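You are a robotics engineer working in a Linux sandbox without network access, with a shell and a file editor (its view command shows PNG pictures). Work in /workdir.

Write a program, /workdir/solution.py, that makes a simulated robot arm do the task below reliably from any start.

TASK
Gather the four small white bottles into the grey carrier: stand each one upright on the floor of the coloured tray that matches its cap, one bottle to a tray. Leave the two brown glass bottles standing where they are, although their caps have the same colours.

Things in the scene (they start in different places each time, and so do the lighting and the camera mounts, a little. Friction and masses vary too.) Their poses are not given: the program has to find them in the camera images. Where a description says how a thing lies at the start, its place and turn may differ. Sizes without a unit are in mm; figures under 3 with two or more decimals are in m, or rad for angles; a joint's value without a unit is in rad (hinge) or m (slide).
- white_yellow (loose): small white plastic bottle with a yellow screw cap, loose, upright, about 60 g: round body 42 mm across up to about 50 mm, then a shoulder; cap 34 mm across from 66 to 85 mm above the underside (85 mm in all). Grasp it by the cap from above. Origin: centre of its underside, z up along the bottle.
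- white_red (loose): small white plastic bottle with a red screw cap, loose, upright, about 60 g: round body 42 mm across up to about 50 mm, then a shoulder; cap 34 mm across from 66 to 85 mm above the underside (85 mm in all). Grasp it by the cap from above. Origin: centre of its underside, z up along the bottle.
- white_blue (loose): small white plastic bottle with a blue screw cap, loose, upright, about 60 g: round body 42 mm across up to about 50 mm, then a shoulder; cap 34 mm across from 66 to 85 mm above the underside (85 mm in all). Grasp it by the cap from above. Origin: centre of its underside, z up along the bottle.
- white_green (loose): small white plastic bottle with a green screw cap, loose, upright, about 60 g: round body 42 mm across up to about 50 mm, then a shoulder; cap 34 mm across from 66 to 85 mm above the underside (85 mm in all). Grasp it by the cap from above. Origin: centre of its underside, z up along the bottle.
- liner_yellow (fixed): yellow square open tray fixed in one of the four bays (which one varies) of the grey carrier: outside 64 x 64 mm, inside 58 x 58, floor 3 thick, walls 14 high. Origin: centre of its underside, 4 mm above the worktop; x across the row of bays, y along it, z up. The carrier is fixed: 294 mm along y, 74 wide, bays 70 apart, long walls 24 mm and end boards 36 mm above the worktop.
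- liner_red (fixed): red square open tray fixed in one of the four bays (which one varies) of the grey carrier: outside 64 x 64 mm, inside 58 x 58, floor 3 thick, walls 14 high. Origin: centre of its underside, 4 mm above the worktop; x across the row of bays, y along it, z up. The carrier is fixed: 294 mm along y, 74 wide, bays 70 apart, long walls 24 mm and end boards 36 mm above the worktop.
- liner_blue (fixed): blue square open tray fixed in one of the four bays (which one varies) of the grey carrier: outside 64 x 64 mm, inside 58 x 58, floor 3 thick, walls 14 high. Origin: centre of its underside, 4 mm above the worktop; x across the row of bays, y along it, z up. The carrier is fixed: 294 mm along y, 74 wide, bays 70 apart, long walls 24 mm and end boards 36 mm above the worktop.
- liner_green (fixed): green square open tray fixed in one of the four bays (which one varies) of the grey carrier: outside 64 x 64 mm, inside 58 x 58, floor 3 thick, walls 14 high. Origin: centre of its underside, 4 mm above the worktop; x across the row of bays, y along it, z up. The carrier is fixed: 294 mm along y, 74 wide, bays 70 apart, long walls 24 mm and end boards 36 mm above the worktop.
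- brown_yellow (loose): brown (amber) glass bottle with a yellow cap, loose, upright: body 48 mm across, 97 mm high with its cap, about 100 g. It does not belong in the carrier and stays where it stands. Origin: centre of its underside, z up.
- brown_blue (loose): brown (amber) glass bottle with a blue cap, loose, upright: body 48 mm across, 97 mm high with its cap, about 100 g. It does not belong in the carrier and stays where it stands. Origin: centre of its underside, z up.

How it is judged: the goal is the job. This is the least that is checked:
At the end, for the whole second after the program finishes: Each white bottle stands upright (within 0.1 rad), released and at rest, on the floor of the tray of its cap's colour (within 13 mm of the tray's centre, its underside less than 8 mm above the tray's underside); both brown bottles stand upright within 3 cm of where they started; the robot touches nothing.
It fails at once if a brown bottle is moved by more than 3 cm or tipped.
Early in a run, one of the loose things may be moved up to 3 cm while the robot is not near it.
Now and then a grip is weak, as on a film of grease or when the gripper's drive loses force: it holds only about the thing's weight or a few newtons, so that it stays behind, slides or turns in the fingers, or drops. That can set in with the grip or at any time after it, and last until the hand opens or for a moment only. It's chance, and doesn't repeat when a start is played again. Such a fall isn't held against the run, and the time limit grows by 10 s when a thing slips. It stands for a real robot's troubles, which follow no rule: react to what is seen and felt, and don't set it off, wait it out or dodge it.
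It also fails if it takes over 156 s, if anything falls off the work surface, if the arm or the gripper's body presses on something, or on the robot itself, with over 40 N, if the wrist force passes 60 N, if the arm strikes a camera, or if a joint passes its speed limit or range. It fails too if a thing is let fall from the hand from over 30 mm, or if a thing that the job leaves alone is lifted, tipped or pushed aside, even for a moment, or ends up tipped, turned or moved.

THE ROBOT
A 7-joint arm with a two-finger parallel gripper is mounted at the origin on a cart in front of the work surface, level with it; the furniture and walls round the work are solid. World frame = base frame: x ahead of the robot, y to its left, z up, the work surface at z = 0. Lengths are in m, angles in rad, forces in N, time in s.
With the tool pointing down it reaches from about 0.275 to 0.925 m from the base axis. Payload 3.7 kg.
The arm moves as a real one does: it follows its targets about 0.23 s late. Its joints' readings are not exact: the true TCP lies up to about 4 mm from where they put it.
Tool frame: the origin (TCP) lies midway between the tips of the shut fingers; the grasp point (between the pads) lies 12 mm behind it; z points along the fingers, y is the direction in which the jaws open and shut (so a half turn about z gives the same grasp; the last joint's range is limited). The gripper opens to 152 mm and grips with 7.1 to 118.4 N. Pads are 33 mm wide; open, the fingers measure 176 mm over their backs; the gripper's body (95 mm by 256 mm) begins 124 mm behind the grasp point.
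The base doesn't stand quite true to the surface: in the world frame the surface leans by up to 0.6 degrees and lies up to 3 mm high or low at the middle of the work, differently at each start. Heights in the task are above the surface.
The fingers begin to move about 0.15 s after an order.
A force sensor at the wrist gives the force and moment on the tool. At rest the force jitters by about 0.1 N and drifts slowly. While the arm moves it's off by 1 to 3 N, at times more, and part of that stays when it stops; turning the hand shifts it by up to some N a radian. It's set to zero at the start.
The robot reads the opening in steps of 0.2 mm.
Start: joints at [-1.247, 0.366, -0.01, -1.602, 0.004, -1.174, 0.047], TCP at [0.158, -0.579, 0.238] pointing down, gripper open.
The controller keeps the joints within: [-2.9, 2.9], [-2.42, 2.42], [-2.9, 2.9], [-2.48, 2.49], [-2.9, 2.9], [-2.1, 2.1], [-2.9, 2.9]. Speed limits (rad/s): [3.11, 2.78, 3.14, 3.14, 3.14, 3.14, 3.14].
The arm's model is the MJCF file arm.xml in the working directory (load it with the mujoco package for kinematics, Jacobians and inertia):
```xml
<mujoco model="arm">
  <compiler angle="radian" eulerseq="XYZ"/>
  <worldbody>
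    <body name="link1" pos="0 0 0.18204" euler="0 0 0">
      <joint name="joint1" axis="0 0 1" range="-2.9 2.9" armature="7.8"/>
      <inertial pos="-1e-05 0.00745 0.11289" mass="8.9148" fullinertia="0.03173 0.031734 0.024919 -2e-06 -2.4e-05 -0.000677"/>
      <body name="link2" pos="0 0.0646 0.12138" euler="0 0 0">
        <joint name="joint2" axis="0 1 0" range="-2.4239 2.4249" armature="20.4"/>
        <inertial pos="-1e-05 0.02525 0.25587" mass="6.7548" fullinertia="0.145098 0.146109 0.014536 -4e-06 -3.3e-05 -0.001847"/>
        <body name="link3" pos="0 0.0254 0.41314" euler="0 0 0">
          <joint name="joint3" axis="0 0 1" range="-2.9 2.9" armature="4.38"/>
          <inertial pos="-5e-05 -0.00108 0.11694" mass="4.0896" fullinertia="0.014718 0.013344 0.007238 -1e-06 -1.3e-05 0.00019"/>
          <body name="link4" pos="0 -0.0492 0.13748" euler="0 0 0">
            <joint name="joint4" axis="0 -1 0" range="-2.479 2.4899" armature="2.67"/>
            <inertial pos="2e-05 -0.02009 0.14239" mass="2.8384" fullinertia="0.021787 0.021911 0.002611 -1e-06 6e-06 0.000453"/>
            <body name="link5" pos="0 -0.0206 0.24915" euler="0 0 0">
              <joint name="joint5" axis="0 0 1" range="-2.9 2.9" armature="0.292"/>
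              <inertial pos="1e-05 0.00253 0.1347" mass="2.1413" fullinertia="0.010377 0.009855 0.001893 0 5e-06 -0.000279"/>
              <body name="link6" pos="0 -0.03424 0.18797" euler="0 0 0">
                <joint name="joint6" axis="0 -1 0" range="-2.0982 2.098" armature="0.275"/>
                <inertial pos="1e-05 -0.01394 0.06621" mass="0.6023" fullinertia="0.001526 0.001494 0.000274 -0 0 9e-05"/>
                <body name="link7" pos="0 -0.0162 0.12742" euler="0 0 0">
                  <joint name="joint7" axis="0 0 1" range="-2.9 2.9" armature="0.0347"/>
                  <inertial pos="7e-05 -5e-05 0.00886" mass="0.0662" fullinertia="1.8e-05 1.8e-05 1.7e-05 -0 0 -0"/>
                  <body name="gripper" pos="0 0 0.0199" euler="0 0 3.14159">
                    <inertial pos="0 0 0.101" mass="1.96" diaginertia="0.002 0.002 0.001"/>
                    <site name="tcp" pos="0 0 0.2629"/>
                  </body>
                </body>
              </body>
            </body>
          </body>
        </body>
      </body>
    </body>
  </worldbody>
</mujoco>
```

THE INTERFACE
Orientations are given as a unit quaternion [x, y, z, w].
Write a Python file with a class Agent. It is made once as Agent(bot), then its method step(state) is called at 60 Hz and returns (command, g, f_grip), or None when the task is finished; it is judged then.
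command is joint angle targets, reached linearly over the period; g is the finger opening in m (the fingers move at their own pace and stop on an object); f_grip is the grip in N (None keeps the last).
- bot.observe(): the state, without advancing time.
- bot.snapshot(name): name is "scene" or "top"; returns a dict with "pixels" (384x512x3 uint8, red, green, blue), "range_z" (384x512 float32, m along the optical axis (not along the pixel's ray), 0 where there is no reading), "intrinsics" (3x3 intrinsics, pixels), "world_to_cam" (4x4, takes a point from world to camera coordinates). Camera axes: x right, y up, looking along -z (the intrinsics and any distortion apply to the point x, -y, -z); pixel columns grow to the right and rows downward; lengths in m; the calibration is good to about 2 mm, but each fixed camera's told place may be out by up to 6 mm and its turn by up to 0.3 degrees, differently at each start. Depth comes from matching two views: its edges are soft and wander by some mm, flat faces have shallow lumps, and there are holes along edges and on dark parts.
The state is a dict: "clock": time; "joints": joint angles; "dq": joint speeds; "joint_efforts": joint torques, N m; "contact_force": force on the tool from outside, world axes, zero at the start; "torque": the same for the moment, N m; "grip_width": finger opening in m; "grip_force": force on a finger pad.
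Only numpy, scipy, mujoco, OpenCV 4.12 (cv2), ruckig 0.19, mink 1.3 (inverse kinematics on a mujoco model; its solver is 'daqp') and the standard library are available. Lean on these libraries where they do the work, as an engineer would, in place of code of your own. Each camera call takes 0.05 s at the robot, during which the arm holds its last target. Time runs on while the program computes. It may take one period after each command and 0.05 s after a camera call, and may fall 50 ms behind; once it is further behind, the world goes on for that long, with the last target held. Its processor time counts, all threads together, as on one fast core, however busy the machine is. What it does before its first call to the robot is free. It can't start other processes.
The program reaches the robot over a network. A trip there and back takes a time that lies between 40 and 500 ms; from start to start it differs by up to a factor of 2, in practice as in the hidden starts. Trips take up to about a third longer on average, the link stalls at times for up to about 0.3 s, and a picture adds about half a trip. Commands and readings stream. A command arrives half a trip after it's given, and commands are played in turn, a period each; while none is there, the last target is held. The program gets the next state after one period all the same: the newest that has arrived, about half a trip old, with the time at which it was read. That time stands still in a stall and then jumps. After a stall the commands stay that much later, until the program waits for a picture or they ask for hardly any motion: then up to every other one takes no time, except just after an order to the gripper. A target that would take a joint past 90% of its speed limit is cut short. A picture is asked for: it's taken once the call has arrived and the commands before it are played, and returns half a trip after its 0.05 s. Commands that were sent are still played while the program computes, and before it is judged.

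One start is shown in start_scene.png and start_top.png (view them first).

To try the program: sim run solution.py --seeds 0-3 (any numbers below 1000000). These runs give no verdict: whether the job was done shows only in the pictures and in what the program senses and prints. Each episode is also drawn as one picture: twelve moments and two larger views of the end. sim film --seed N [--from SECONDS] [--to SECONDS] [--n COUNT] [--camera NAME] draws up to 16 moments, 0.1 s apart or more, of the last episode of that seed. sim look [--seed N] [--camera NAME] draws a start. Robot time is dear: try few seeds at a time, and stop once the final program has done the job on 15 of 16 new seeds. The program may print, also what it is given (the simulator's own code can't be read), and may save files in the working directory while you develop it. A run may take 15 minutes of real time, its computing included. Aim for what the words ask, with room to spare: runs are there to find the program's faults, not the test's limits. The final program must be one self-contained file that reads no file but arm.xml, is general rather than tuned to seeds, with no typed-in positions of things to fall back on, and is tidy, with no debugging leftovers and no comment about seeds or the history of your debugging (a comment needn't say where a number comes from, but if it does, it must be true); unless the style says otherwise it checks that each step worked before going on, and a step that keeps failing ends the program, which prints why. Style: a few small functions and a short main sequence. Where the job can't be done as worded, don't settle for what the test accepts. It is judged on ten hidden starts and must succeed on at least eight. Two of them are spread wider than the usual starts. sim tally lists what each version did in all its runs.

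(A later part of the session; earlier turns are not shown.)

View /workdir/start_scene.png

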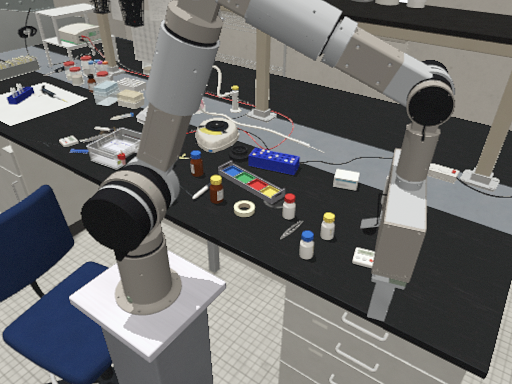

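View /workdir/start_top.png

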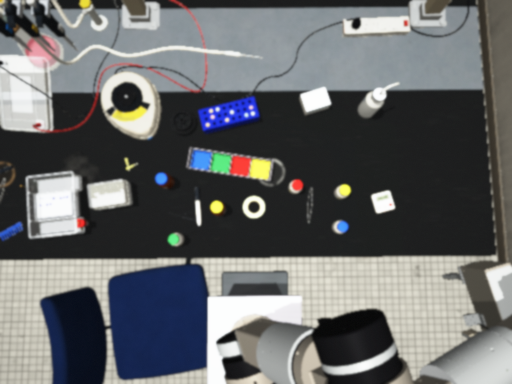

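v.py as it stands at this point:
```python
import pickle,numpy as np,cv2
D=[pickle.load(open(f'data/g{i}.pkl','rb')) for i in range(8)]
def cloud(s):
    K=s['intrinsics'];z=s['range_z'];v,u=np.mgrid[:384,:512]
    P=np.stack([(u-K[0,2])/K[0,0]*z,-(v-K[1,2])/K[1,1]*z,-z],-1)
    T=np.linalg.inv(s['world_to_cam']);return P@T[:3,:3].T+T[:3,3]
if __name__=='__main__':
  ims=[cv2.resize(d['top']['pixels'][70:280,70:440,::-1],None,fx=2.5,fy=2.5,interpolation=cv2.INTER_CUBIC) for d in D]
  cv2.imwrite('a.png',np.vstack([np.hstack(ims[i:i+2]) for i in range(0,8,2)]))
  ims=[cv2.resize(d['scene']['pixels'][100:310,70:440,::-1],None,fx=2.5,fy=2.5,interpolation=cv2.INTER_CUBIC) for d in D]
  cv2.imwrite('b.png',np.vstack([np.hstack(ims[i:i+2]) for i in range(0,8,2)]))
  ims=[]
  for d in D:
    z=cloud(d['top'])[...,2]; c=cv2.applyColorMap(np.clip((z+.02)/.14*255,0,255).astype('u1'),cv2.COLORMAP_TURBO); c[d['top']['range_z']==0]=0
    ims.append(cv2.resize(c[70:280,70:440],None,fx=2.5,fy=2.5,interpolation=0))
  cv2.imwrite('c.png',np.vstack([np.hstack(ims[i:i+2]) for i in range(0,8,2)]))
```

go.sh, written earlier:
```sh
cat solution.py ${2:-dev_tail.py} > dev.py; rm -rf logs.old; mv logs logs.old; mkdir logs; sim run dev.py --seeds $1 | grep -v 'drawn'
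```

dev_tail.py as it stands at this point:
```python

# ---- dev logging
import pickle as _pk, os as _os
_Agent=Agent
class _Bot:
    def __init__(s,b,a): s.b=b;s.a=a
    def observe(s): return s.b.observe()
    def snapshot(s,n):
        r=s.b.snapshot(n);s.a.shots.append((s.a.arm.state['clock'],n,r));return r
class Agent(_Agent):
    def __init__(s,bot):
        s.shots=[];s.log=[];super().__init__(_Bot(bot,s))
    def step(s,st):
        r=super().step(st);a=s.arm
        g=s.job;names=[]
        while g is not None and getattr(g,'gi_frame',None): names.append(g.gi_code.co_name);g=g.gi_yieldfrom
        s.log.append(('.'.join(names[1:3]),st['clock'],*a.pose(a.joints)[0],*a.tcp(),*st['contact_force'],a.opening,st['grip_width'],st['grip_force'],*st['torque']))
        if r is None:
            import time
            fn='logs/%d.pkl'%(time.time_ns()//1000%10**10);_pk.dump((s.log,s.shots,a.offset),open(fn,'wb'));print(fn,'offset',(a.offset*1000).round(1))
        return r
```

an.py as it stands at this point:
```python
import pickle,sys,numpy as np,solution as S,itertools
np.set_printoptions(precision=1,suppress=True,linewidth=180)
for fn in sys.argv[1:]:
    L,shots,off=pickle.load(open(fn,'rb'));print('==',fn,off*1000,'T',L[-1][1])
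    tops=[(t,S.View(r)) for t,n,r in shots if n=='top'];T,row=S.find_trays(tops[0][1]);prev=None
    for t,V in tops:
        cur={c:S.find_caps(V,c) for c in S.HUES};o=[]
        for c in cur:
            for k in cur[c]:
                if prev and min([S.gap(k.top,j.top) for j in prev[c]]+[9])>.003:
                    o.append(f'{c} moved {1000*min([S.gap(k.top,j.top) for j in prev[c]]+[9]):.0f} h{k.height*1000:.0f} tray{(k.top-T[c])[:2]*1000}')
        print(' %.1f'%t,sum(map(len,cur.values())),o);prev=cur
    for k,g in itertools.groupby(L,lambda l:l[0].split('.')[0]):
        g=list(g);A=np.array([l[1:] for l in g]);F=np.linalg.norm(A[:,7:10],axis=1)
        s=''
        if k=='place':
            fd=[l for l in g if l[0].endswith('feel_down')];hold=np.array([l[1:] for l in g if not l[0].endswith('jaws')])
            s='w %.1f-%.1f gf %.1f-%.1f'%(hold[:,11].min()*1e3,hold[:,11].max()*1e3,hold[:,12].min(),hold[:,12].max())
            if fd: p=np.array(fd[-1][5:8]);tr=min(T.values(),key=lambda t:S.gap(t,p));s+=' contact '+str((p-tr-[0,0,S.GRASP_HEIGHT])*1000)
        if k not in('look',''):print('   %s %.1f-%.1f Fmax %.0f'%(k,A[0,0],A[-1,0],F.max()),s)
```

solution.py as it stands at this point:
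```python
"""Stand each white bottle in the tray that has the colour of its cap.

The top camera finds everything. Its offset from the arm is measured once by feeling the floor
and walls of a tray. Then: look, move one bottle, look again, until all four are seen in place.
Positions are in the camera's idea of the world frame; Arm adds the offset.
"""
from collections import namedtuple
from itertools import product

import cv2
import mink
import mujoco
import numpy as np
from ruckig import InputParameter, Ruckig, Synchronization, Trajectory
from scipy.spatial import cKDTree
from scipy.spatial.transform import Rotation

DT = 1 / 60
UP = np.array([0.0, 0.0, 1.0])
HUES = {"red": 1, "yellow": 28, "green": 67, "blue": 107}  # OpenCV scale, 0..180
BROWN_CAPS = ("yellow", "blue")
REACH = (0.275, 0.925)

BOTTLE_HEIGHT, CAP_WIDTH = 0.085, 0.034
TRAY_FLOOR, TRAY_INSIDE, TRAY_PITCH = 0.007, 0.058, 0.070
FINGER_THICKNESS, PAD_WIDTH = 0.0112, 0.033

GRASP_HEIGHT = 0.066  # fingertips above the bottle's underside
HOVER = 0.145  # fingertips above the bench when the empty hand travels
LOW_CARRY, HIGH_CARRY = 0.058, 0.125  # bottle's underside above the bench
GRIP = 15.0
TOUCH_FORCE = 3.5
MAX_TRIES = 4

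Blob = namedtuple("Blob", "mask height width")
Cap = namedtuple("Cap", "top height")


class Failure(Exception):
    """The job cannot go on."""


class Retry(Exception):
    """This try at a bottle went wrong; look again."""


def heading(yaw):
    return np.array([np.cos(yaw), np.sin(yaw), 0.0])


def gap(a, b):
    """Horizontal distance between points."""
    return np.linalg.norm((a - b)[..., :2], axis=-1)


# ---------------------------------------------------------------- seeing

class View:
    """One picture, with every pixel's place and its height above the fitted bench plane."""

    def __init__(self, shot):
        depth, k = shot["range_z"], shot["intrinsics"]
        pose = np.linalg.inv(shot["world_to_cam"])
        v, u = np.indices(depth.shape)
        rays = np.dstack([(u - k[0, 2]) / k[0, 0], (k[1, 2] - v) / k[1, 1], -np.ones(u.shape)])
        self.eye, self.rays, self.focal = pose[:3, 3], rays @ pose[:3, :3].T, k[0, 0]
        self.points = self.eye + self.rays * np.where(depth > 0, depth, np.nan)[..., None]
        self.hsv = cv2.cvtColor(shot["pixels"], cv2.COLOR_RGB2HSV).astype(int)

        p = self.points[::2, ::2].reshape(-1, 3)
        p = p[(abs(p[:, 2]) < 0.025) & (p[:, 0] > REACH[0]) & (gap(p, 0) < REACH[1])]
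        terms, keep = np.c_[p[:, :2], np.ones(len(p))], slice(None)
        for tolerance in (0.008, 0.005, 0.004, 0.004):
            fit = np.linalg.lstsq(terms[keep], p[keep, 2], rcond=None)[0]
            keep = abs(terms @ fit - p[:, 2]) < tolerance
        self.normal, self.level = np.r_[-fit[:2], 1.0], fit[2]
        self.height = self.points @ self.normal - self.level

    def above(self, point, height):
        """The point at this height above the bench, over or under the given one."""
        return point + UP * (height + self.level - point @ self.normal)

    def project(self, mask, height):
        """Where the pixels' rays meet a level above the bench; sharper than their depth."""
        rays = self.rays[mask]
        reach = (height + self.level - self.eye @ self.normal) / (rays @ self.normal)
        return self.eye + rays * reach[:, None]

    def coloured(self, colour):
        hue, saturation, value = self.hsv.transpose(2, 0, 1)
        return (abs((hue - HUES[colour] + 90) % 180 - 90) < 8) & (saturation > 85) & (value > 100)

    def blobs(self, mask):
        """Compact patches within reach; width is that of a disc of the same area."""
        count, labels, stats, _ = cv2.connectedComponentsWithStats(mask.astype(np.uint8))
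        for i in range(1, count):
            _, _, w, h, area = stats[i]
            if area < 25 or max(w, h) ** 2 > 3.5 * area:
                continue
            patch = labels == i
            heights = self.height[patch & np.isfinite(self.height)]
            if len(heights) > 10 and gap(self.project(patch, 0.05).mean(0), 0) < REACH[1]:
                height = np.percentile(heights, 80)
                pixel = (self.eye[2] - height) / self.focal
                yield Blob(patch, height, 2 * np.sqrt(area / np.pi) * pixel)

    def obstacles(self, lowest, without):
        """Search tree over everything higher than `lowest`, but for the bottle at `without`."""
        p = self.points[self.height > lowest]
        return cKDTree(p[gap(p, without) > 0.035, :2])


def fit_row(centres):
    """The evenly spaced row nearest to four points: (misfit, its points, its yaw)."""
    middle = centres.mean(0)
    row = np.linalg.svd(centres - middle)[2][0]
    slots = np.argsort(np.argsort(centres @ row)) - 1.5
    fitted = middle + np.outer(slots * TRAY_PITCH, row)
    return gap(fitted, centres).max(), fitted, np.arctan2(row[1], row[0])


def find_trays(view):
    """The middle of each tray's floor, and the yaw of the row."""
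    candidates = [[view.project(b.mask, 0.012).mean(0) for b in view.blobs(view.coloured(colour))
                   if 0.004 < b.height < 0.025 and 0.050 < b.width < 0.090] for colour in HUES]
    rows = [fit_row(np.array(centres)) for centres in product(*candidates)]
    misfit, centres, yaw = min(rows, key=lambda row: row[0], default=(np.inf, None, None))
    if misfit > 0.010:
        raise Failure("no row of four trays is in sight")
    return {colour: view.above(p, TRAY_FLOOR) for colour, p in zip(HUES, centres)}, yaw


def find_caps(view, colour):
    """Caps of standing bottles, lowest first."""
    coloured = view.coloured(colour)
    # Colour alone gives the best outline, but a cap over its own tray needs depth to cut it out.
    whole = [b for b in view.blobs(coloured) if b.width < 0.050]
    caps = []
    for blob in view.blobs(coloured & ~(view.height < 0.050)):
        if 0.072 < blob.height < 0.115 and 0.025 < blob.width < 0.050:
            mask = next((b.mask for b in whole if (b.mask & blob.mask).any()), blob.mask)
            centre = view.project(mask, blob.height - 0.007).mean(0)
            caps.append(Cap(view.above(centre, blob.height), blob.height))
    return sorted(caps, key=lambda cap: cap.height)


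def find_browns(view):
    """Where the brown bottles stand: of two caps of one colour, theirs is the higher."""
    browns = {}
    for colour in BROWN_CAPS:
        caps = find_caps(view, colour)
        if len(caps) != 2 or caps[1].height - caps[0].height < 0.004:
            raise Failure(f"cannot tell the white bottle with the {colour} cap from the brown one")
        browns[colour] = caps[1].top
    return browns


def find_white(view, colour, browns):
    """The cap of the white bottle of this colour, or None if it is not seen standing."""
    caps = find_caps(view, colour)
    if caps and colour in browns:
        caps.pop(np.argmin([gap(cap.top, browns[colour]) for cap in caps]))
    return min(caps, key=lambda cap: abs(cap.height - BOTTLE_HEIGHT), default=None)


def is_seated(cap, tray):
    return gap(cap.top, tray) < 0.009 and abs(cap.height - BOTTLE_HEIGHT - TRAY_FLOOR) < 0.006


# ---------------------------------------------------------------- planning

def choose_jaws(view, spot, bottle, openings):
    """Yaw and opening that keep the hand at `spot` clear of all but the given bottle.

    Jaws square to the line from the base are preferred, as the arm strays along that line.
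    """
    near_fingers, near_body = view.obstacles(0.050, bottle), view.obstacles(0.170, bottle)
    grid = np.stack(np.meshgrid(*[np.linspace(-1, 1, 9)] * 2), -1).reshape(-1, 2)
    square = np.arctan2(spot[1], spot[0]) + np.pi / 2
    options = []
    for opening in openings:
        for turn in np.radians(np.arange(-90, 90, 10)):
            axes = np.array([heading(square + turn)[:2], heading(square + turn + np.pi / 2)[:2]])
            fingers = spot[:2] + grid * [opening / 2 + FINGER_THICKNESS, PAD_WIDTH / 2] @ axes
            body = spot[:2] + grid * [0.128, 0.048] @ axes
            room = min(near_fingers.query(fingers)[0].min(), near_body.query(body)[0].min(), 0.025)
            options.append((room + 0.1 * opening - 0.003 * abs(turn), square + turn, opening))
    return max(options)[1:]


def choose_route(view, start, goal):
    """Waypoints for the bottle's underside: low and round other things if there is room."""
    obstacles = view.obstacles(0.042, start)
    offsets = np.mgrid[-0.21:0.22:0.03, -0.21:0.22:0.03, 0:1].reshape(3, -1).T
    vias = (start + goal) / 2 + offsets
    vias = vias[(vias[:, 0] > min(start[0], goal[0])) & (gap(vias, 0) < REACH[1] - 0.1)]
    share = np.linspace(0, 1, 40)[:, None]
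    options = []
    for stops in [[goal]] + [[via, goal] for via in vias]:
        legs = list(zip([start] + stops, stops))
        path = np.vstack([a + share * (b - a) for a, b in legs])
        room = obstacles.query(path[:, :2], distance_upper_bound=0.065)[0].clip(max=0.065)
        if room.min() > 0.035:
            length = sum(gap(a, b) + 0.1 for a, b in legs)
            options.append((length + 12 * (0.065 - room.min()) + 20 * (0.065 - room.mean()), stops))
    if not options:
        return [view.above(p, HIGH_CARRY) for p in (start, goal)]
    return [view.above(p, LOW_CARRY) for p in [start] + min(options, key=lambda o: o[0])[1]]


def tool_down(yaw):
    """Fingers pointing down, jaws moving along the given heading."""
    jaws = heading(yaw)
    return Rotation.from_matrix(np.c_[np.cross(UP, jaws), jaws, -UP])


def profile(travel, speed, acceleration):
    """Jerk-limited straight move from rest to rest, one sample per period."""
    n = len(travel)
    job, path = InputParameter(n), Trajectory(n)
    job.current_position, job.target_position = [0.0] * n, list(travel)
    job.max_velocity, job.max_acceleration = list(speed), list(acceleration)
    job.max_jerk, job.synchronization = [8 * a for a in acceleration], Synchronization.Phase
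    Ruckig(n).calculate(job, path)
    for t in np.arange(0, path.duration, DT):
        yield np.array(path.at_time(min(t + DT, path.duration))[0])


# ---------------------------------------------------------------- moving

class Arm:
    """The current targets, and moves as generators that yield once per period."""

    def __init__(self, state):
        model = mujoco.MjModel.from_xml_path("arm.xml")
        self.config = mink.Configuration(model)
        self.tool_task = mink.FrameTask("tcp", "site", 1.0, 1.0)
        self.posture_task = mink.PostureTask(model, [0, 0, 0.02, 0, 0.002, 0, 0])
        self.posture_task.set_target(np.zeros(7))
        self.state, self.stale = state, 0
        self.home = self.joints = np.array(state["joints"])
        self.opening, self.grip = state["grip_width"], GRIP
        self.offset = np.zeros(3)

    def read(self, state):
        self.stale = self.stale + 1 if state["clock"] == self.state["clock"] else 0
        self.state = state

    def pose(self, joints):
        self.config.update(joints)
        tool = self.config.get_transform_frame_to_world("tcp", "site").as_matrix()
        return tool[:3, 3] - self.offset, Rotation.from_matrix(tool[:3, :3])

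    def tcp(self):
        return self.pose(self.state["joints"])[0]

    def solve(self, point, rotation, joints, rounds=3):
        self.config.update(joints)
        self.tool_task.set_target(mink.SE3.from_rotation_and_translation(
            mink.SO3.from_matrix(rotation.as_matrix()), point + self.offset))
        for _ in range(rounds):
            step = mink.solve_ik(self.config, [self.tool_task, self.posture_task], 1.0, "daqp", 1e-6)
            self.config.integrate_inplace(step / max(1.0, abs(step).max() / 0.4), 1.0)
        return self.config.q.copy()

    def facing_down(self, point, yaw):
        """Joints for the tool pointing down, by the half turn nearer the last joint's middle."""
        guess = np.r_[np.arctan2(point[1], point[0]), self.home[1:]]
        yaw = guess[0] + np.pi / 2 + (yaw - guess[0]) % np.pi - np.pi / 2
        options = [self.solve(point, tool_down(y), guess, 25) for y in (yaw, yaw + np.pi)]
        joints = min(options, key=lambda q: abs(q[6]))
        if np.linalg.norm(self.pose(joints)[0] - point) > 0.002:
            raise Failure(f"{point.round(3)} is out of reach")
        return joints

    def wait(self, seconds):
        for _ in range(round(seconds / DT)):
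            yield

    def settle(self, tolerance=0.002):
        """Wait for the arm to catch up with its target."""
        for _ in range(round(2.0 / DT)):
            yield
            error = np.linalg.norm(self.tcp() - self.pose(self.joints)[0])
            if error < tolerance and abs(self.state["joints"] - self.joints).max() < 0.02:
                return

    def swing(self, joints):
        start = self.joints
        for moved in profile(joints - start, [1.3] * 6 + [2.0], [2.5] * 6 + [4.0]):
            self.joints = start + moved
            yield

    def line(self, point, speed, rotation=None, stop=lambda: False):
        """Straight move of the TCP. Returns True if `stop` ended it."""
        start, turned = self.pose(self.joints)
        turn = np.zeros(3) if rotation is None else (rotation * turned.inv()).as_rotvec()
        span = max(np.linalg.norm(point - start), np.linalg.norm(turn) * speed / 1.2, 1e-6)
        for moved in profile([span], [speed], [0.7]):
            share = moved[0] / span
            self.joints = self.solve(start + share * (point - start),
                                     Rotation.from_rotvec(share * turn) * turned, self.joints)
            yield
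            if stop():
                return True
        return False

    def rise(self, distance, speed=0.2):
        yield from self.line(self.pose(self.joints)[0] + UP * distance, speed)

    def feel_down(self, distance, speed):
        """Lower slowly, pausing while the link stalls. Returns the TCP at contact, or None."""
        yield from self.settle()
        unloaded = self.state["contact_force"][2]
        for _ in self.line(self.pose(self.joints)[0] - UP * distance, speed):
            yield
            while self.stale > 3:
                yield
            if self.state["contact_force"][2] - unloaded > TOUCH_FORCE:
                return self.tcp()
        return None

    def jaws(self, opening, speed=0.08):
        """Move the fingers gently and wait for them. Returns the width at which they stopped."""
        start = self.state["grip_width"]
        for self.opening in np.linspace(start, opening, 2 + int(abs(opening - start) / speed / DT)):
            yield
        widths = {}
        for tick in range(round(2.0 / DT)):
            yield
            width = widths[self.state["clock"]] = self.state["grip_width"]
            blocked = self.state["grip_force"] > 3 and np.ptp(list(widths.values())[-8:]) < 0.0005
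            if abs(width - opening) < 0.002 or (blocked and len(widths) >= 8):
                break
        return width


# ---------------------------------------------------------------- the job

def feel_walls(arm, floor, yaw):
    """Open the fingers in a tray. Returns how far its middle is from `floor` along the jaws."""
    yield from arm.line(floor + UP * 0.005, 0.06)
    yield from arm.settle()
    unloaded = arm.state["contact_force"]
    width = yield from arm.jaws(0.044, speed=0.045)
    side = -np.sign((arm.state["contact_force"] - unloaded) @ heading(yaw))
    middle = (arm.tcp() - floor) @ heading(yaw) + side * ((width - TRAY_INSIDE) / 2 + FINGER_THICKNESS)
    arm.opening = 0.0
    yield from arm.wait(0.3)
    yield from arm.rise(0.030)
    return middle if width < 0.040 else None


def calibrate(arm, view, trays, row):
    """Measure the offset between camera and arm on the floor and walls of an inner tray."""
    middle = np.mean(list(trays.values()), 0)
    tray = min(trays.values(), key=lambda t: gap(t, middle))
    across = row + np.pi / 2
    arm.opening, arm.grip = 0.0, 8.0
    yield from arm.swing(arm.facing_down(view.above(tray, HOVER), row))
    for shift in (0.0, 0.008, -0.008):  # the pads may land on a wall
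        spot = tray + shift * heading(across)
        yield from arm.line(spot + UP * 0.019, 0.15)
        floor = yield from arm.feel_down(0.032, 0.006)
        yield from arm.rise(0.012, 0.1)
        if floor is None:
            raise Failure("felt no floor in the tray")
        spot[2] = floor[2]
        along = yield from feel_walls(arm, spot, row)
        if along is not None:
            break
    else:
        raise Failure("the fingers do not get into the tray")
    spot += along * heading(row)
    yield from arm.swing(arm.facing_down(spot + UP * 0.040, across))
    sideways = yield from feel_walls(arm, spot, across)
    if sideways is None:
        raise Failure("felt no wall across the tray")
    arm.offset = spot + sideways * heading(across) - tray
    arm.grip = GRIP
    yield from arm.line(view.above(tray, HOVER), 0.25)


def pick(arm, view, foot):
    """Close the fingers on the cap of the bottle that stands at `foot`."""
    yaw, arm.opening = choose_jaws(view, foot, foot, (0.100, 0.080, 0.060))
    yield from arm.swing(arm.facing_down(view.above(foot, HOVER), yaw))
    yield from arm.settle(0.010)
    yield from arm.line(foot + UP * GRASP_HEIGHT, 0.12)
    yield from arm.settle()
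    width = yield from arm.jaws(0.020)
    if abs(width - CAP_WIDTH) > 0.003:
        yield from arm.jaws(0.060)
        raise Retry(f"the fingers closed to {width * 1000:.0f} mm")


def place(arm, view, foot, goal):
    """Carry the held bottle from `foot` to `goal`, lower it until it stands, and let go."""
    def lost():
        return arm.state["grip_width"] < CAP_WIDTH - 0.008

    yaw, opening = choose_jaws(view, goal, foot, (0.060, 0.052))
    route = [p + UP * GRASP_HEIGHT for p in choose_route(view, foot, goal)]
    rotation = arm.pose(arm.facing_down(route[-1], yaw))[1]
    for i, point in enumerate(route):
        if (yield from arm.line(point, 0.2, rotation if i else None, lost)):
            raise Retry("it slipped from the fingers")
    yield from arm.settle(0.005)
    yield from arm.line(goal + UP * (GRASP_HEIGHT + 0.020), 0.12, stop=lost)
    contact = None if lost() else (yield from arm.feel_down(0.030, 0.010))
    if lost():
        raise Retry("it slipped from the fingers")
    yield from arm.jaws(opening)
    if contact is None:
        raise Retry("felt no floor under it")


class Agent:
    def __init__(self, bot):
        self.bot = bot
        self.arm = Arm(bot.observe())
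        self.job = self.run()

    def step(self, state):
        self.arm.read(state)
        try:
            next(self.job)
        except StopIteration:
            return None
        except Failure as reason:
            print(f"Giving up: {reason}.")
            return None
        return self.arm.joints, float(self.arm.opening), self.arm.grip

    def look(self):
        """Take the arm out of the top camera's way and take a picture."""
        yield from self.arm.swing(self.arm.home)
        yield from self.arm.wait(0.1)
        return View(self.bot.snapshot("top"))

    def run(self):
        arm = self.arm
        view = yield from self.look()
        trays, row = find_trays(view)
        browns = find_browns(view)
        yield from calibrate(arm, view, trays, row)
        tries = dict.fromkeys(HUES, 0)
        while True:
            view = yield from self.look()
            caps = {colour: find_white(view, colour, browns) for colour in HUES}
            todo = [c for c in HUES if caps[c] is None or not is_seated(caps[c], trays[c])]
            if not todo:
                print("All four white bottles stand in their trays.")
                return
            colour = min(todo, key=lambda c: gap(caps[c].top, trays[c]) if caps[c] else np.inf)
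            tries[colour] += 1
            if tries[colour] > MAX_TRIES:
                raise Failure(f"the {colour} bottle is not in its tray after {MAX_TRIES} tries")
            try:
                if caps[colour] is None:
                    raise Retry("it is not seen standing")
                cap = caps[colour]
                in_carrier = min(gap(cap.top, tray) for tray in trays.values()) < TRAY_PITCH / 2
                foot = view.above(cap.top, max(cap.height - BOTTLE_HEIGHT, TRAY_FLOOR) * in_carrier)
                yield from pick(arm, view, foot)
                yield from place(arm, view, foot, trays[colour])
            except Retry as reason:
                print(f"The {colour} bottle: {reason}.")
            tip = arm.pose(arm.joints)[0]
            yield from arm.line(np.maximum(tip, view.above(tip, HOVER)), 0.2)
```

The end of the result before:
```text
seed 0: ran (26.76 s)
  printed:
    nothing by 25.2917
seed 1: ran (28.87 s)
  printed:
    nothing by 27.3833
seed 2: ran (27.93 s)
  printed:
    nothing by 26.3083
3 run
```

```bash
cd /workdir; python - <<'E'
s=open('solution.py').read()
def between(a,b,new):
    global s
    i=s.index(a);j=s.index(b,i) if b else len(s);s=s[:i]+new+s[j:]
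def rep(a,b):
    global s
    assert s.count(a)==1,a
    s=s.replace(a,b)
rep('''until all four are seen in place.
''','''until all four are seen in place.
A bottle that has slipped and fallen over is first stood up again on the bench.
''')
rep('''BOTTLE_HEIGHT, CAP_WIDTH = 0.085, 0.034
''','''BOTTLE_HEIGHT, CAP_WIDTH, BODY_WIDTH = 0.085, 0.034, 0.042
BODY_MIDDLE = 0.029  # middle of the white part, above the underside
''')
rep("FINGER_THICKNESS, PAD_WIDTH = 0.0112, 0.033","FINGER_THICKNESS, PAD_WIDTH, PAD_MIDDLE = 0.0112, 0.033, 0.012")
rep("GRIP = 15.0\n","GRIP, LIGHT_GRIP = 15.0, 8.0\n")
rep('''Cap = namedtuple("Cap", "top height")
''','''Cap = namedtuple("Cap", "top height")
Fallen = namedtuple("Fallen", "middle axis")
''')
between("    def obstacles(","def fit_row",'''    def obstacles(self, lowest, bottle):
        """Everything higher than `lowest`, but for what is near the points in `bottle`."""
        p = self.points[self.height > lowest]
        return p[gap(p[:, None], np.atleast_2d(bottle)).min(1) > 0.033]


''')
rep("0.072 < blob.height < 0.115","0.078 < blob.height < 0.115")
rep('''def is_seated''','''def axis_point(view, blob, radius):
    """The point on the axis of a lying cylinder that is under the middle of its blob."""
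    seen = view.project(blob.mask, blob.height - radius / 2)
    ridge = np.nanmedian(view.height[blob.mask][np.argsort(gap(seen, seen.mean(0)))[:12]])
    return view.above(view.project(blob.mask, ridge - 0.7 * radius).mean(0), ridge - radius)


def find_fallen(view, colour):
    """A lying white body with a cap of this colour at its end, or None."""
    white = (view.hsv[..., 1] < 60) & (view.hsv[..., 2] > 150) & (view.height > 0.025)
    bodies = [axis_point(view, b, BODY_WIDTH / 2) for b in view.blobs(white)
              if 0.040 < b.width < 0.070 and b.height < 0.075]
    caps = [axis_point(view, b, CAP_WIDTH / 2)
            for b in view.blobs(view.coloured(colour) & (view.height > 0.024))
            if b.width < 0.045 and b.height < 0.082]
    for body, cap in product(bodies, caps):
        length = np.linalg.norm(cap - body)
        if 0.036 < length < 0.056 and gap(cap, body) > 0.030:
            return Fallen(body, (cap - body) / length)
    return None


def is_seated''')
between("def choose_jaws","def choose_route",'''def tool(yaw, tilt=0.0, flipped=False):
    """Jaws moving along the heading `yaw`; fingers down, or tilted towards the left of it."""
    jaws = heading(yaw)
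    down = Rotation.from_matrix(np.c_[np.cross(UP, jaws), jaws, -UP])
    return Rotation.from_rotvec(jaws * tilt) * down * Rotation.from_rotvec(UP * np.pi * flipped)


def box(*spans):
    """Points about 15 mm apart that fill a box."""
    sides = [np.linspace(a, b, 2 + int((b - a) / 0.015)) for a, b in spans]
    return np.stack(np.meshgrid(*sides), -1).reshape(-1, 3)


def clearance(view, bottle):
    """A function giving the room round the hand at a pose, from all but the given bottle."""
    tops = view.obstacles(0.040, bottle)
    tree = cKDTree(np.vstack([tops - UP * depth for depth in np.arange(0, 0.07, 0.015)]))
    body = np.vstack([box((-0.033, 0.033), (-0.128, 0.128), (-0.265, -0.132)),
                      box((-0.066, -0.033), (-0.030, 0.030), (-0.265, -0.140))])

    def room(point, rotation, opening):
        half = opening / 2 + FINGER_THICKNESS
        fingers = box((-PAD_WIDTH / 2, PAD_WIDTH / 2), (-half, half), (-0.132, 0))
        fingers[:, 1] *= 1 - 0.1 * fingers[:, 2] / half  # they thicken towards the body
        hand = point + rotation.apply(np.vstack([fingers, body]))
        return min(tree.query(hand, distance_upper_bound=0.025)[0].min(), 0.025)
    return room


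def choose_jaws(view, foot, bottle, openings):
    """Yaw and opening with the most room for the hand on a cap over `foot`.

    Jaws square to the line from the base are preferred, as the arm strays along that line.
    """
    room = clearance(view, bottle)
    square = np.arctan2(foot[1], foot[0]) + np.pi / 2
    turn, opening = max(product(np.radians(np.arange(-90, 90, 10)), openings), key=lambda o: (
        room(foot + UP * GRASP_HEIGHT, tool(square + o[0]), o[1]) + 0.1 * o[1] - 0.003 * abs(o[0])))
    return square + turn, opening


def free_spots(view, bottle):
    """Bare places on the bench in easy reach, nearest to the bottle first."""
    tree = cKDTree(view.obstacles(0.010, bottle)[:, :2])
    spots = [view.above(radius * heading(bearing), 0.0)
             for radius in np.arange(0.42, 0.67, 0.04) for bearing in np.arange(-0.6, 0.61, 0.1)]
    spots = [p for p in spots if tree.query(p[:2])[0] > 0.060 and gap(p, bottle).min() > 0.070]
    return sorted(spots, key=lambda p: gap(p, bottle).min())


''')
rep("    obstacles = view.obstacles(0.042, start)\n","    obstacles = cKDTree(view.obstacles(0.042, start)[:, :2])\n")
between("def tool_down","def profile",'''def plan_righting(arm, view, fallen):
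    """Joints to start from, jaw opening, and the poses that take a fallen bottle and put it down.

    The hand takes the body leaning towards the cap, then leans the other way to stand it up.
    If the arm can't do that, it lays the bottle down in a direction from which it can.
    """
    bottle = fallen.middle + np.outer([-0.02, 0.0, 0.025, 0.05], fallen.axis)
    room, spots = clearance(view, bottle), free_spots(view, bottle)
    yaw = np.arctan2(fallen.axis[1], fallen.axis[0]) + np.pi / 2
    pitch = np.arcsin(fallen.axis[2])
    grasp = fallen.middle + 0.006 * fallen.axis
    lowest = np.maximum(grasp - UP * 0.012, view.above(grasp, 0.007))
    options = [(np.pi / 2 - pitch - lean, -lean, BODY_MIDDLE) for lean in np.radians([45, 55, 65])]
    options.append((0.0, pitch, BODY_WIDTH / 2))
    for (tilt, end_tilt, end_height), opening, flipped in product(options, (0.080, 0.060), (0, 1)):
        taken = tool(yaw, tilt, flipped)
        pads = lowest + UP * (PAD_MIDDLE * np.cos(tilt) + PAD_WIDTH / 2 * abs(np.sin(tilt)))
        take = pads + taken.apply([0, 0, PAD_MIDDLE])
        start = arm.reach(view.above(take, TURNING), tool(yaw, 0, flipped))
        poses = [(view.above(take, TURNING), taken), (take, taken)]
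        if room(take, taken, opening) < 0.008 or not arm.can_follow(start, poses):
            continue
        for spot, side in product(spots[:8], (0, np.pi)):
            turned = tool(np.arctan2(spot[1], spot[0]) + side, end_tilt, flipped)
            put = spot + UP * end_height + (turned * taken.inv()).apply(take - fallen.middle)
            onward = [(view.above(put, TURNING), turned), (put, turned)]
            if room(put, turned, 0.080) > 0.020 and arm.can_follow(start, poses[:1] + onward):
                return start, opening, poses + onward
    raise Retry("there is no way to take it where it lies")


''')
rep("LOW_CARRY, HIGH","TURNING = 0.190  # the same when the hand tilts\nLOW_CARRY, HIGH")
between("    def facing_down","    def wait",'''    def reach(self, point, rotation):
        """Joints for a pose, in the posture the arm starts in."""
        return self.solve(point, rotation, np.r_[np.arctan2(point[1], point[0]), self.home[1:]], 25)

    def facing_down(self, point, yaw):
        """Joints for the tool pointing down, by the half turn nearer the last joint's middle."""
        joints = min((self.reach(point, tool(yaw, 0, flipped)) for flipped in (0, 1)),
                     key=lambda q: abs(q[6]))
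        if np.linalg.norm(self.pose(joints)[0] - point) > 0.002:
            raise Retry("it is out of reach")
        return joints

    def can_follow(self, joints, poses):
        """Whether straight moves through the poses keep clear of joint limits and sudden turns."""
        for point, rotation in poses:
            start, turned = self.pose(joints)
            turn = (rotation * turned.inv()).as_rotvec()
            for share in np.linspace(0, 1, 16)[1:]:
                target, before = start + share * (point - start), joints
                joints = self.solve(target, Rotation.from_rotvec(share * turn) * turned, joints)
                if (np.linalg.norm(self.pose(joints)[0] - target) > 0.002
                        or (abs(joints) > self.limits - 0.06).any()
                        or abs(joints - before).max() > 0.1 + 0.12 * np.linalg.norm(turn)):
                    return False
        return True

''')
rep("        self.state, self.stale = state, 0\n","        self.limits = abs(model.jnt_range).min(1)\n        self.state, self.stale = state, 0\n")
rep("speed / 1.2, 1e-6","speed / TURN_SPEED, 1e-6")
rep("TOUCH_FORCE = 3.5\n","TURN_SPEED = 1.1\nTOUCH_FORCE = 3.5\n")
rep("arm.opening, arm.grip = 0.0, 8.0","arm.opening, arm.grip = 0.0, LIGHT_GRIP")
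rep("    arm.grip = GRIP\n    yield from arm.line(view.above(tray","    yield from arm.line(view.above(tray")
between("def pick(","class Agent",'''def close_on(arm, width):
    """Close the fingers, and check that they hold something of this width."""
    arm.grip = GRIP
    held = yield from arm.jaws(width - 0.014)
    if abs(held - width) > 0.003:
        yield from arm.jaws(width + 0.026)
        raise Retry(f"the fingers closed to {held * 1000:.0f} mm")


def carry(arm, width, point, rotation=None, speed=0.2):
    """A straight move that ends at once if the fingers close past what they should hold."""
    if (yield from arm.line(point, speed, rotation, lambda: arm.state["grip_width"] < width - 0.008)):
        raise Retry("it slipped from the fingers")


def set_down(arm, width, point, opening):
    """Lower the bottle, which should stand when the TCP is at `point`, by feel, and let go."""
    yield from arm.settle(0.005)
    yield from carry(arm, width, point + UP * 0.020, speed=0.12)
    arm.grip = LIGHT_GRIP  # the pads then slide before the arm can press hard
    contact = yield from arm.feel_down(0.029, 0.010)
    if contact is not None:
        yield from arm.line(contact, 0.05)
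    yield from arm.jaws(opening)
    if contact is None:
        raise Retry("felt nothing firm under it")


def move_bottle(arm, view, foot, goal):
    """Take the bottle that stands at `foot` by its cap and stand it at `goal`."""
    yaw, arm.opening = choose_jaws(view, foot, foot, (0.100, 0.080, 0.060))
    end_yaw, end_opening = choose_jaws(view, goal, foot, (0.060, 0.052))
    route = [p + UP * GRASP_HEIGHT for p in choose_route(view, foot, goal)]
    end_rotation = arm.pose(arm.facing_down(route[-1], end_yaw))[1]
    yield from arm.swing(arm.facing_down(view.above(foot, HOVER), yaw))
    yield from arm.settle(0.010)
    yield from arm.line(foot + UP * GRASP_HEIGHT, 0.12)
    yield from arm.settle()
    yield from close_on(arm, CAP_WIDTH)
    yield from carry(arm, CAP_WIDTH, route[0])
    for point in route[1:]:
        yield from carry(arm, CAP_WIDTH, point, end_rotation)
    yield from set_down(arm, CAP_WIDTH, goal + UP * GRASP_HEIGHT, end_opening)


def right_bottle(arm, view, fallen):
    """Take a fallen bottle by its body and put it down on a bare part of the bench."""
    start, arm.opening, (over, take, onward, put) = plan_righting(arm, view, fallen)
    yield from arm.swing(start)
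    yield from arm.line(over[0], 0.2, over[1])
    yield from arm.line(take[0] + UP * 0.022, 0.2)
    contact = yield from arm.feel_down(0.022, 0.008)
    if contact is not None:
        yield from arm.line(contact + UP * 0.003, 0.05)
    yield from arm.settle()
    yield from close_on(arm, BODY_WIDTH)
    yield from carry(arm, BODY_WIDTH, *over)
    yield from carry(arm, BODY_WIDTH, *onward)
    yield from set_down(arm, BODY_WIDTH, put[0], 0.080)


def withdraw(arm, view):
    """Raise the hand clear of the bottles and point it down."""
    tip, rotation = arm.pose(arm.joints)
    tilt = np.cross(rotation.apply(UP), -UP)
    tilted = np.linalg.norm(tilt) > 0.05
    tip = np.maximum(tip, view.above(tip, TURNING if tilted else HOVER))
    yield from arm.line(tip, 0.2)
    if tilted:
        yield from arm.line(tip, 0.2, Rotation.align_vectors([-UP], [rotation.apply(UP)])[0] * rotation)


def try_bottle(arm, view, colour, cap, trays):
    """Do the next thing that this bottle needs."""
    if cap is None:
        fallen = find_fallen(view, colour)
        if fallen is None:
            raise Retry("it is not in sight")
        print(f"The {colour} bottle has fallen over.")
        yield from right_bottle(arm, view, fallen)
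        return
    foot, goal = view.above(cap.top, 0.0), trays[colour]
    if in_carrier(cap, trays):
        foot = view.above(foot, max(cap.height - BOTTLE_HEIGHT, TRAY_FLOOR))
    if gap(foot, goal) < TRAY_PITCH / 2:  # it may lean on a wall; on the bench it comes upright
        goal = next(iter(free_spots(view, foot)), goal)
    yield from move_bottle(arm, view, foot, goal)


''')
rep('''def is_seated''','''def in_carrier(cap, trays):
    return min(gap(cap.top, tray) for tray in trays.values()) < 0.6 * TRAY_PITCH


def is_seated''')
between("            colour = min(todo",None,'''            # Strays go first, as they may be in the way; then the nearest.
            strays = [c for c in todo if caps[c] is None or in_carrier(caps[c], trays)]
            colour = strays[0] if strays else min(todo, key=lambda c: gap(caps[c].top, trays[c]))
            tries[colour] += 1
            if tries[colour] > MAX_TRIES:
                raise Failure(f"the {colour} bottle is not in its tray after {MAX_TRIES} tries")
            try:
                yield from try_bottle(arm, view, colour, caps[colour], trays)
            except Retry as reason:
                print(f"The {colour} bottle: {reason}.")
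            yield from withdraw(arm, view)
''')
rep("MAX_TRIES = 4","MAX_TRIES = 5")
rep('''class Retry(Exception):''','''class Retry(Failure):''')
open('solution.py','w').write(s)
E
cat > p5.py <<'E'
from v import *
import solution as S,glob,time
np.set_printoptions(precision=2,suppress=True,linewidth=160)
A=S.Arm(D[0]['st'])
def tr(V,f):
    t=time.time()
    try:
        q,o,P=S.plan_righting(A,V,f);tl=lambda R:round(np.degrees(np.arccos(-R.apply(S.UP)[2])))
        return f'{tl(P[1][1])}/{tl(P[3][1])} o{o} {time.time()-t:.1f}s'
    except S.Retry: return f'NONE {time.time()-t:.1f}s'
for fn in sorted(glob.glob('drops/*')):
    V=[S.View(r) for t,n,r in pickle.load(open(fn,'rb'))[1] if n=='top'][-1]
    for c in S.HUES:
        f=S.find_fallen(V,c)
        if f: print(c,f.middle,f.axis,tr(V,f))
for d in D: 
    V=S.View(d['top']);assert not any(S.find_fallen(V,c) for c in S.HUES)
V=S.View(D[0]['top']);B=S.find_browns(V)
for p in ([.37,.1,0],[.52,.08,0],[.52,-.22,0],[.68,-.2,0]):
    print(p,[tr(V,S.Fallen(V.above(np.array(p),.021),S.heading(a))) for a in np.arange(8)*np.pi/4])
t=time.time();f=V.above(S.find_white(V,'red',B).top,0);print(S.choose_jaws(V,f,f,(.1,.08,.06)),time.time()-t)
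E
python p5.py
```

```text
green [0.59 0.01 0.02] [-0.96  0.18  0.23] 12/65 o0.08 0.9s
blue [0.6  0.15 0.03] [-0.27  0.83  0.5 ] 15/45 o0.08 0.5s
red [0.67 0.13 0.02] [ 0.99 -0.13  0.02] 34/55 o0.08 0.6s
green [ 0.53 -0.17  0.04] [-0.88  0.27 -0.39] 0/23 o0.08 1.0s
blue [ 0.69 -0.23  0.02] [ 0.99  0.14 -0.06] 28/65 o0.08 0.9s
red [ 0.54 -0.18  0.04] [0.62 0.68 0.39] 22/45 o0.08 0.5s
red [0.62 0.07 0.03] [-0.38 -0.92  0.12] 38/45 o0.08 0.5s
yellow [0.54 0.2  0.02] [ 0.56  0.82 -0.11] 51/45 o0.08 0.5s
green [0.64 0.15 0.03] [ 0.97 -0.05  0.23] 32/45 o0.06 0.5s
[0.37, 0.1, 0] ['45/45 o0.08 0.6s', '45/45 o0.08 0.7s', '45/45 o0.08 0.8s', '0/0 o0.08 1.3s', '0/0 o0.08 1.2s', '0/0 o0.08 1.5s', '45/45 o0.08 0.5s', '45/45 o0.08 0.4s']
[0.52, 0.08, 0] ['45/45 o0.08 0.6s', '45/45 o0.08 0.8s', '45/45 o0.08 0.5s', '45/45 o0.08 0.7s', '0/0 o0.08 1.2s', '45/45 o0.08 0.8s', '45/45 o0.08 0.4s', '45/45 o0.08 0.3s']
[0.52, -0.22, 0] ['45/45 o0.08 0.3s', '45/45 o0.08 0.3s', '45/45 o0.08 0.3s', '0/0 o0.08 1.0s', '0/0 o0.08 1.1s', '25/65 o0.08 0.6s', '35/55 o0.08 0.6s', '45/45 o0.08 0.5s']
[0.68, -0.2, 0] ['25/65 o0.08 0.6s', '45/45 o0.08 0.4s', '45/45 o0.08 0.4s', '35/55 o0.08 0.5s', '25/65 o0.08 0.6s', '45/45 o0.08 0.4s', '35/55 o0.08 0.4s', '25/65 o0.08 1.1s']
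(np.float64(1.968330866741741), 0.1) 0.28994297981262207
```

```bash
cd /workdir; python - <<'E'
s=open('solution.py').read()
def between(a,b,new):
    global s
    i=s.index(a);j=s.index(b,i) if b else len(s);s=s[:i]+new+s[j:]
def rep(a,b):
    global s
    assert s.count(a)==1,a
    s=s.replace(a,b)
rep("        self.offset = np.zeros(3)\n","        self.offset = np.zeros(3)\n        self.held = 0.0  # width of what should be in the fingers\n")
rep(''', rotation=None, stop=lambda: False):
        """Straight move of the TCP. Returns True if `stop` ended it."""''',''', rotation=None):
        """Straight move of the TCP, broken off if what is held is lost."""''')
rep('''            if stop():
                return True
        return False
''','''            if self.state["grip_width"] < self.held - 0.008:
                self.held = 0.0
                raise Retry("it slipped from the fingers")
''')
rep('''        start = self.state["grip_width"]
''','''        start, self.held = self.state["grip_width"], 0.0
''')
between('''        raise Retry(f"the fingers closed to''','def move_bottle','''        raise Retry(f"the fingers closed to {held * 1000:.0f} mm")
    arm.held = held


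def set_down(arm, point, opening):
    """Lower the bottle, which should stand when the TCP is at `point`, by feel, and let go."""
    yield from arm.settle(0.005)
    yield from arm.line(point + UP * 0.024, 0.1)
    arm.grip = LIGHT_GRIP  # the pads then slide before the arm can press hard
    contact = yield from arm.feel_down(0.033, 0.011)
    if contact is not None:
        yield from arm.line(contact, 0.05)
    yield from arm.jaws(opening)
    if contact is None:
        raise Retry("felt nothing firm under it")


''')
rep("carry(arm, CAP_WIDTH, route[0])","arm.line(route[0], 0.2)")
rep("carry(arm, CAP_WIDTH, point, end_rotation)","arm.line(point, 0.2, end_rotation)")
rep("set_down(arm, CAP_WIDTH, ","set_down(arm, ")
rep("set_down(arm, BODY_WIDTH, ","set_down(arm, ")
rep("carry(arm, BODY_WIDTH, *over)","arm.line(over[0], 0.2)")
rep("carry(arm, BODY_WIDTH, *onward)","arm.line(onward[0], 0.2, onward[1])")
open('solution.py','w').write(s)
E
sed -i "s/'.'.join(names\[1:3\])/'.'.join([n for n in names[1:] if n!='try_bottle'][:3])/" dev_tail.py
sed -i "s/if k=='place':/if k in('move_bottle','right_bottle'):/; s/l\[0\].endswith('feel_down')/'feel_down' in l[0]/; s/if not l\[0\].endswith('jaws')\]/if l[13]<.045 and l[12]<.03 and not l[0].endswith('jaws')] or [g[0][1:]]/" an.py
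cat dev_tail.py > drop_tail.py; cat >> drop_tail.py <<'E'
_A2=Agent;_ft=find_trays;_T={}
def find_trays(v):
    r=_ft(v);_T.update(r[0]);return r
class Agent(_A2):
    n=0;grips=0;was=0
    def step(s,st):
        r=super().step(st);a=s.arm
        if a.held and not s.was: s.grips+=1
        s.was=a.held
        if r and s.grips>=2 and a.held and s.n==0:
            p=a.pose(a.joints)[0];t=list(_T.values());d=.02+.09*np.random.default_rng(int(t[0][0]*1e7)).random()
            if p[2]>.115 and min(gap(p,x) for x in t)<d: s.n=1;print('staged drop',round(d,3),st['clock'])
        if r and 0<s.n<22: s.n+=1;return r[0],.05,r[2]
        return r
E
sh go.sh 20-23 drop_tail.py; python an.py logs/*
```

```text
seed 20: ran (122.82 s, 0.89 s of it while the program computed)
  peaks (forces smoothed over 0.04 s; joint_speed as a share of its limit): {'wrist_N': 42.35, 'joint_speed': 0.61}
  printed:
    staged drop 0.039 42.225
    The red bottle: it slipped from the fingers.
    The red bottle has fallen over.
    All four white bottles stand in their trays.
    logs/7433950546.pkl offset [ 3.9  4.3 -4.4]
seed 21: ran (91.74 s, 0.51 s of it while the program computed)
  peaks (forces smoothed over 0.04 s; joint_speed as a share of its limit): {'wrist_N': 36.85, 'joint_speed': 0.62}
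  printed:
    staged drop 0.091 40.1083
    The yellow bottle: it slipped from the fingers.
    All four white bottles stand in their trays.
    logs/7367621513.pkl offset [-2.1 -7.9 -7.9]
seed 22: ran (135.9 s, 1.1 s of it while the program computed)
  peaks (forces smoothed over 0.04 s; joint_speed as a share of its limit): {'wrist_N': 41.72, 'joint_speed': 0.61}
  printed:
    The red bottle: felt nothing firm under it.
    staged drop 0.052 39.9167
    The green bottle: it slipped from the fingers.
    The green bottle has fallen over.
    The green bottle has fallen over.
    All four white bottles stand in their trays.
    logs/7520444580.pkl offset [ 3.4 -0.6 -4.8]
seed 23: ran (90.88 s, 0.48 s of it while the program computed)
  peaks (forces smoothed over 0.04 s; joint_speed as a share of its limit): {'wrist_N': 32.5, 'joint_speed': 0.61}
  printed:
    The blue bottle has fallen over.
    staged drop 0.072 43.025
    The blue bottle: it slipped from the fingers.
    The blue bottle has fallen over.
    The blue bottle: the fingers closed to 67 mm.
    The blue bottle has fallen over.
    The blue bottle: the fingers closed to 71 mm.
    The blue bottle has fallen over.
    The blue bottle: the fingers closed to 64 mm.
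    Giving up: the blue bottle is not in its tray after 5 tries.
    logs/7438518609.pkl offset [ 3.  15.4  0.6]
4 run
== logs/7367621513.pkl [-2.1 -7.9 -7.9] T 89.95
 0.0 6 []
 18.9 6 ['green moved 22 h84 tray[-94.9 513.4]']
 33.2 6 ['red moved 223 h89 tray[1.4 1.7]']
 43.2 6 ['yellow moved 88 h85 tray[-56.9 125.2]']
 58.4 6 ['yellow moved 137 h93 tray[-0.5  0.3]']
 72.6 6 ['blue moved 268 h95 tray[-1.3  1.7]']
 90.0 6 ['green moved 520 h91 tray[2.7 3.8]']
   calibrate 0.0-17.2 Fmax 37 
   move_bottle 18.9-30.5 Fmax 18 w 0.5-26.7 gf 0.0-0.0 contact [-0.   0.5  2. ]
   withdraw 30.6-31.3 Fmax 2 
   move_bottle 33.2-41.0 Fmax 6 w 26.4-29.1 gf 0.0-0.0
   withdraw 41.0-41.4 Fmax 2 
   move_bottle 43.2-55.8 Fmax 18 w 20.0-27.7 gf 0.0-0.0 contact [0.  0.  0.2]
   withdraw 55.8-56.6 Fmax 2 
   move_bottle 58.4-70.2 Fmax 19 w 59.9-59.9 gf 0.0-0.0 contact [0.  0.  2.8]
   withdraw 70.2-70.9 Fmax 3 
   move_bottle 72.6-87.4 Fmax 18 w 59.9-59.9 gf 0.0-0.0 contact [0.  0.  1.7]
   withdraw 87.6-88.4 Fmax 3 
== logs/7433950546.pkl [ 3.9  4.3 -4.4] T 120.9
 0.0 6 []
 19.5 6 ['red moved 20 h83 tray[-49.1 168.4]']
 34.5 6 ['green moved 111 h91 tray[-0.   0.5]']
 46.1 5 []
 70.4 6 ['red moved 9000 h84 tray[ -78.7 -443.1]']
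 87.0 6 ['blue moved 236 h91 tray[1.6 0.3]']
 103.6 6 ['yellow moved 129 h92 tray[1.4 0.6]']
 120.9 6 ['red moved 450 h90 tray[-1.1 -0.2]']
   calibrate 0.0-17.6 Fmax 43 
   move_bottle 19.5-32.0 Fmax 16 w 0.5-26.7 gf 0.0-0.0 contact [0.  0.1 0.5]
   withdraw 32.1-32.8 Fmax 3 
   move_bottle 34.5-43.6 Fmax 6 w 20.0-27.7 gf 0.0-0.0
   withdraw 43.6-44.1 Fmax 2 
   right_bottle 46.1-66.3 Fmax 15 w 20.0-27.7 gf 0.0-0.0 contact [ -82.3 -231.8  -46.7]
   withdraw 66.3-68.8 Fmax 4 
   move_bottle 70.4-84.4 Fmax 17 w 80.0-80.0 gf 0.0-0.0 contact [ 0.  -0.1 -0.7]
   withdraw 84.4-85.2 Fmax 2 
   move_bottle 87.0-100.8 Fmax 17 w 59.9-59.9 gf 0.0-0.0 contact [ 0.1 -0.5  1.9]
   withdraw 100.9-101.7 Fmax 3 
   move_bottle 103.6-118.2 Fmax 17 w 59.9-59.9 gf 0.0-0.0 contact [-0.   0.1  1.9]
   withdraw 118.2-118.9 Fmax 4 
== logs/7438518609.pkl [ 3.  15.4  0.6] T 89.275
 0.0 6 []
 19.0 6 ['green moved 17 h86 tray[-93.9 575.2]']
 33.1 5 []
 47.1 5 []
 59.7 5 []
 74.5 5 []
 89.3 5 []
   calibrate 0.0-17.3 Fmax 32 
   move_bottle 19.0-30.5 Fmax 16 w 0.5-28.6 gf 0.0-0.0 contact [0.  0.6 3.7]
   withdraw 30.6-31.3 Fmax 4 
   right_bottle 33.1-43.9 Fmax 10 w 59.9-59.9 gf 0.0-0.0 contact [ -2.4  31.2 -34. ]
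   withdraw 43.9-45.3 Fmax 4 
   right_bottle 47.1-55.6 Fmax 26 w 28.0-28.8 gf 0.0-0.0 contact [ -6.3   4.  -38.9]
   withdraw 55.6-57.9 Fmax 26 
   right_bottle 59.7-70.5 Fmax 27 w 68.1-68.1 gf 0.0-0.0 contact [ -6.1   3.5 -41. ]
   withdraw 70.5-72.7 Fmax 25 
   right_bottle 74.5-85.2 Fmax 32 w 68.1-68.1 gf 0.0-0.0 contact [ -6.8   4.3 -40.4]
   withdraw 85.2-87.5 Fmax 30 
== logs/7520444580.pkl [ 3.4 -0.6 -4.8] T 133.9917
 0.0 6 []
 18.8 6 ['yellow moved 16 h86 tray[-152.5  564.1]']
 33.7 6 ['red moved 130 h94 tray[-2.4  1.1]']
 43.0 5 []
 62.2 5 []
 85.3 6 ['green moved 9000 h86 tray[-201.3  247.7]']
 99.9 6 ['blue moved 243 h92 tray[0.2 3.1]']
 115.9 6 ['green moved 318 h88 tray[0.1 1.3]']
 134.0 6 ['yellow moved 465 h89 tray[2.6 0.9]']
   calibrate 0.0-17.2 Fmax 42 
   move_bottle 18.8-31.1 Fmax 18 w 0.5-26.7 gf 0.0-0.0 contact [ 0.1  0.  -4.3]
   withdraw 31.1-31.9 Fmax 4 
   move_bottle 33.7-40.8 Fmax 6 w 59.9-59.9 gf 0.0-0.0
   withdraw 40.9-41.4 Fmax 1 
   right_bottle 43.0-59.6 Fmax 12 w 20.0-29.1 gf 0.0-0.0 contact [-187.     2.2  -54.2]
   withdraw 59.6-60.7 Fmax 3 
   right_bottle 62.2-80.9 Fmax 12 w 80.0-80.0 gf 0.0-0.0 contact [-193.5  102.4  -47.3]
   withdraw 80.9-83.3 Fmax 2 
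   move_bottle 85.3-97.4 Fmax 18 w 80.0-80.0 gf 0.0-0.0 contact [ 0.   0.  -0.5]
   withdraw 97.4-98.2 Fmax 2 
   move_bottle 99.9-113.5 Fmax 18 w 59.9-59.9 gf 0.0-0.0 contact [0.  0.2 0.1]
   withdraw 113.5-114.3 Fmax 3 
   move_bottle 115.9-131.5 Fmax 18 w 59.9-59.9 gf 0.0-0.0 contact [0. 0. 0.]
   withdraw 131.7-132.4 Fmax 3
```

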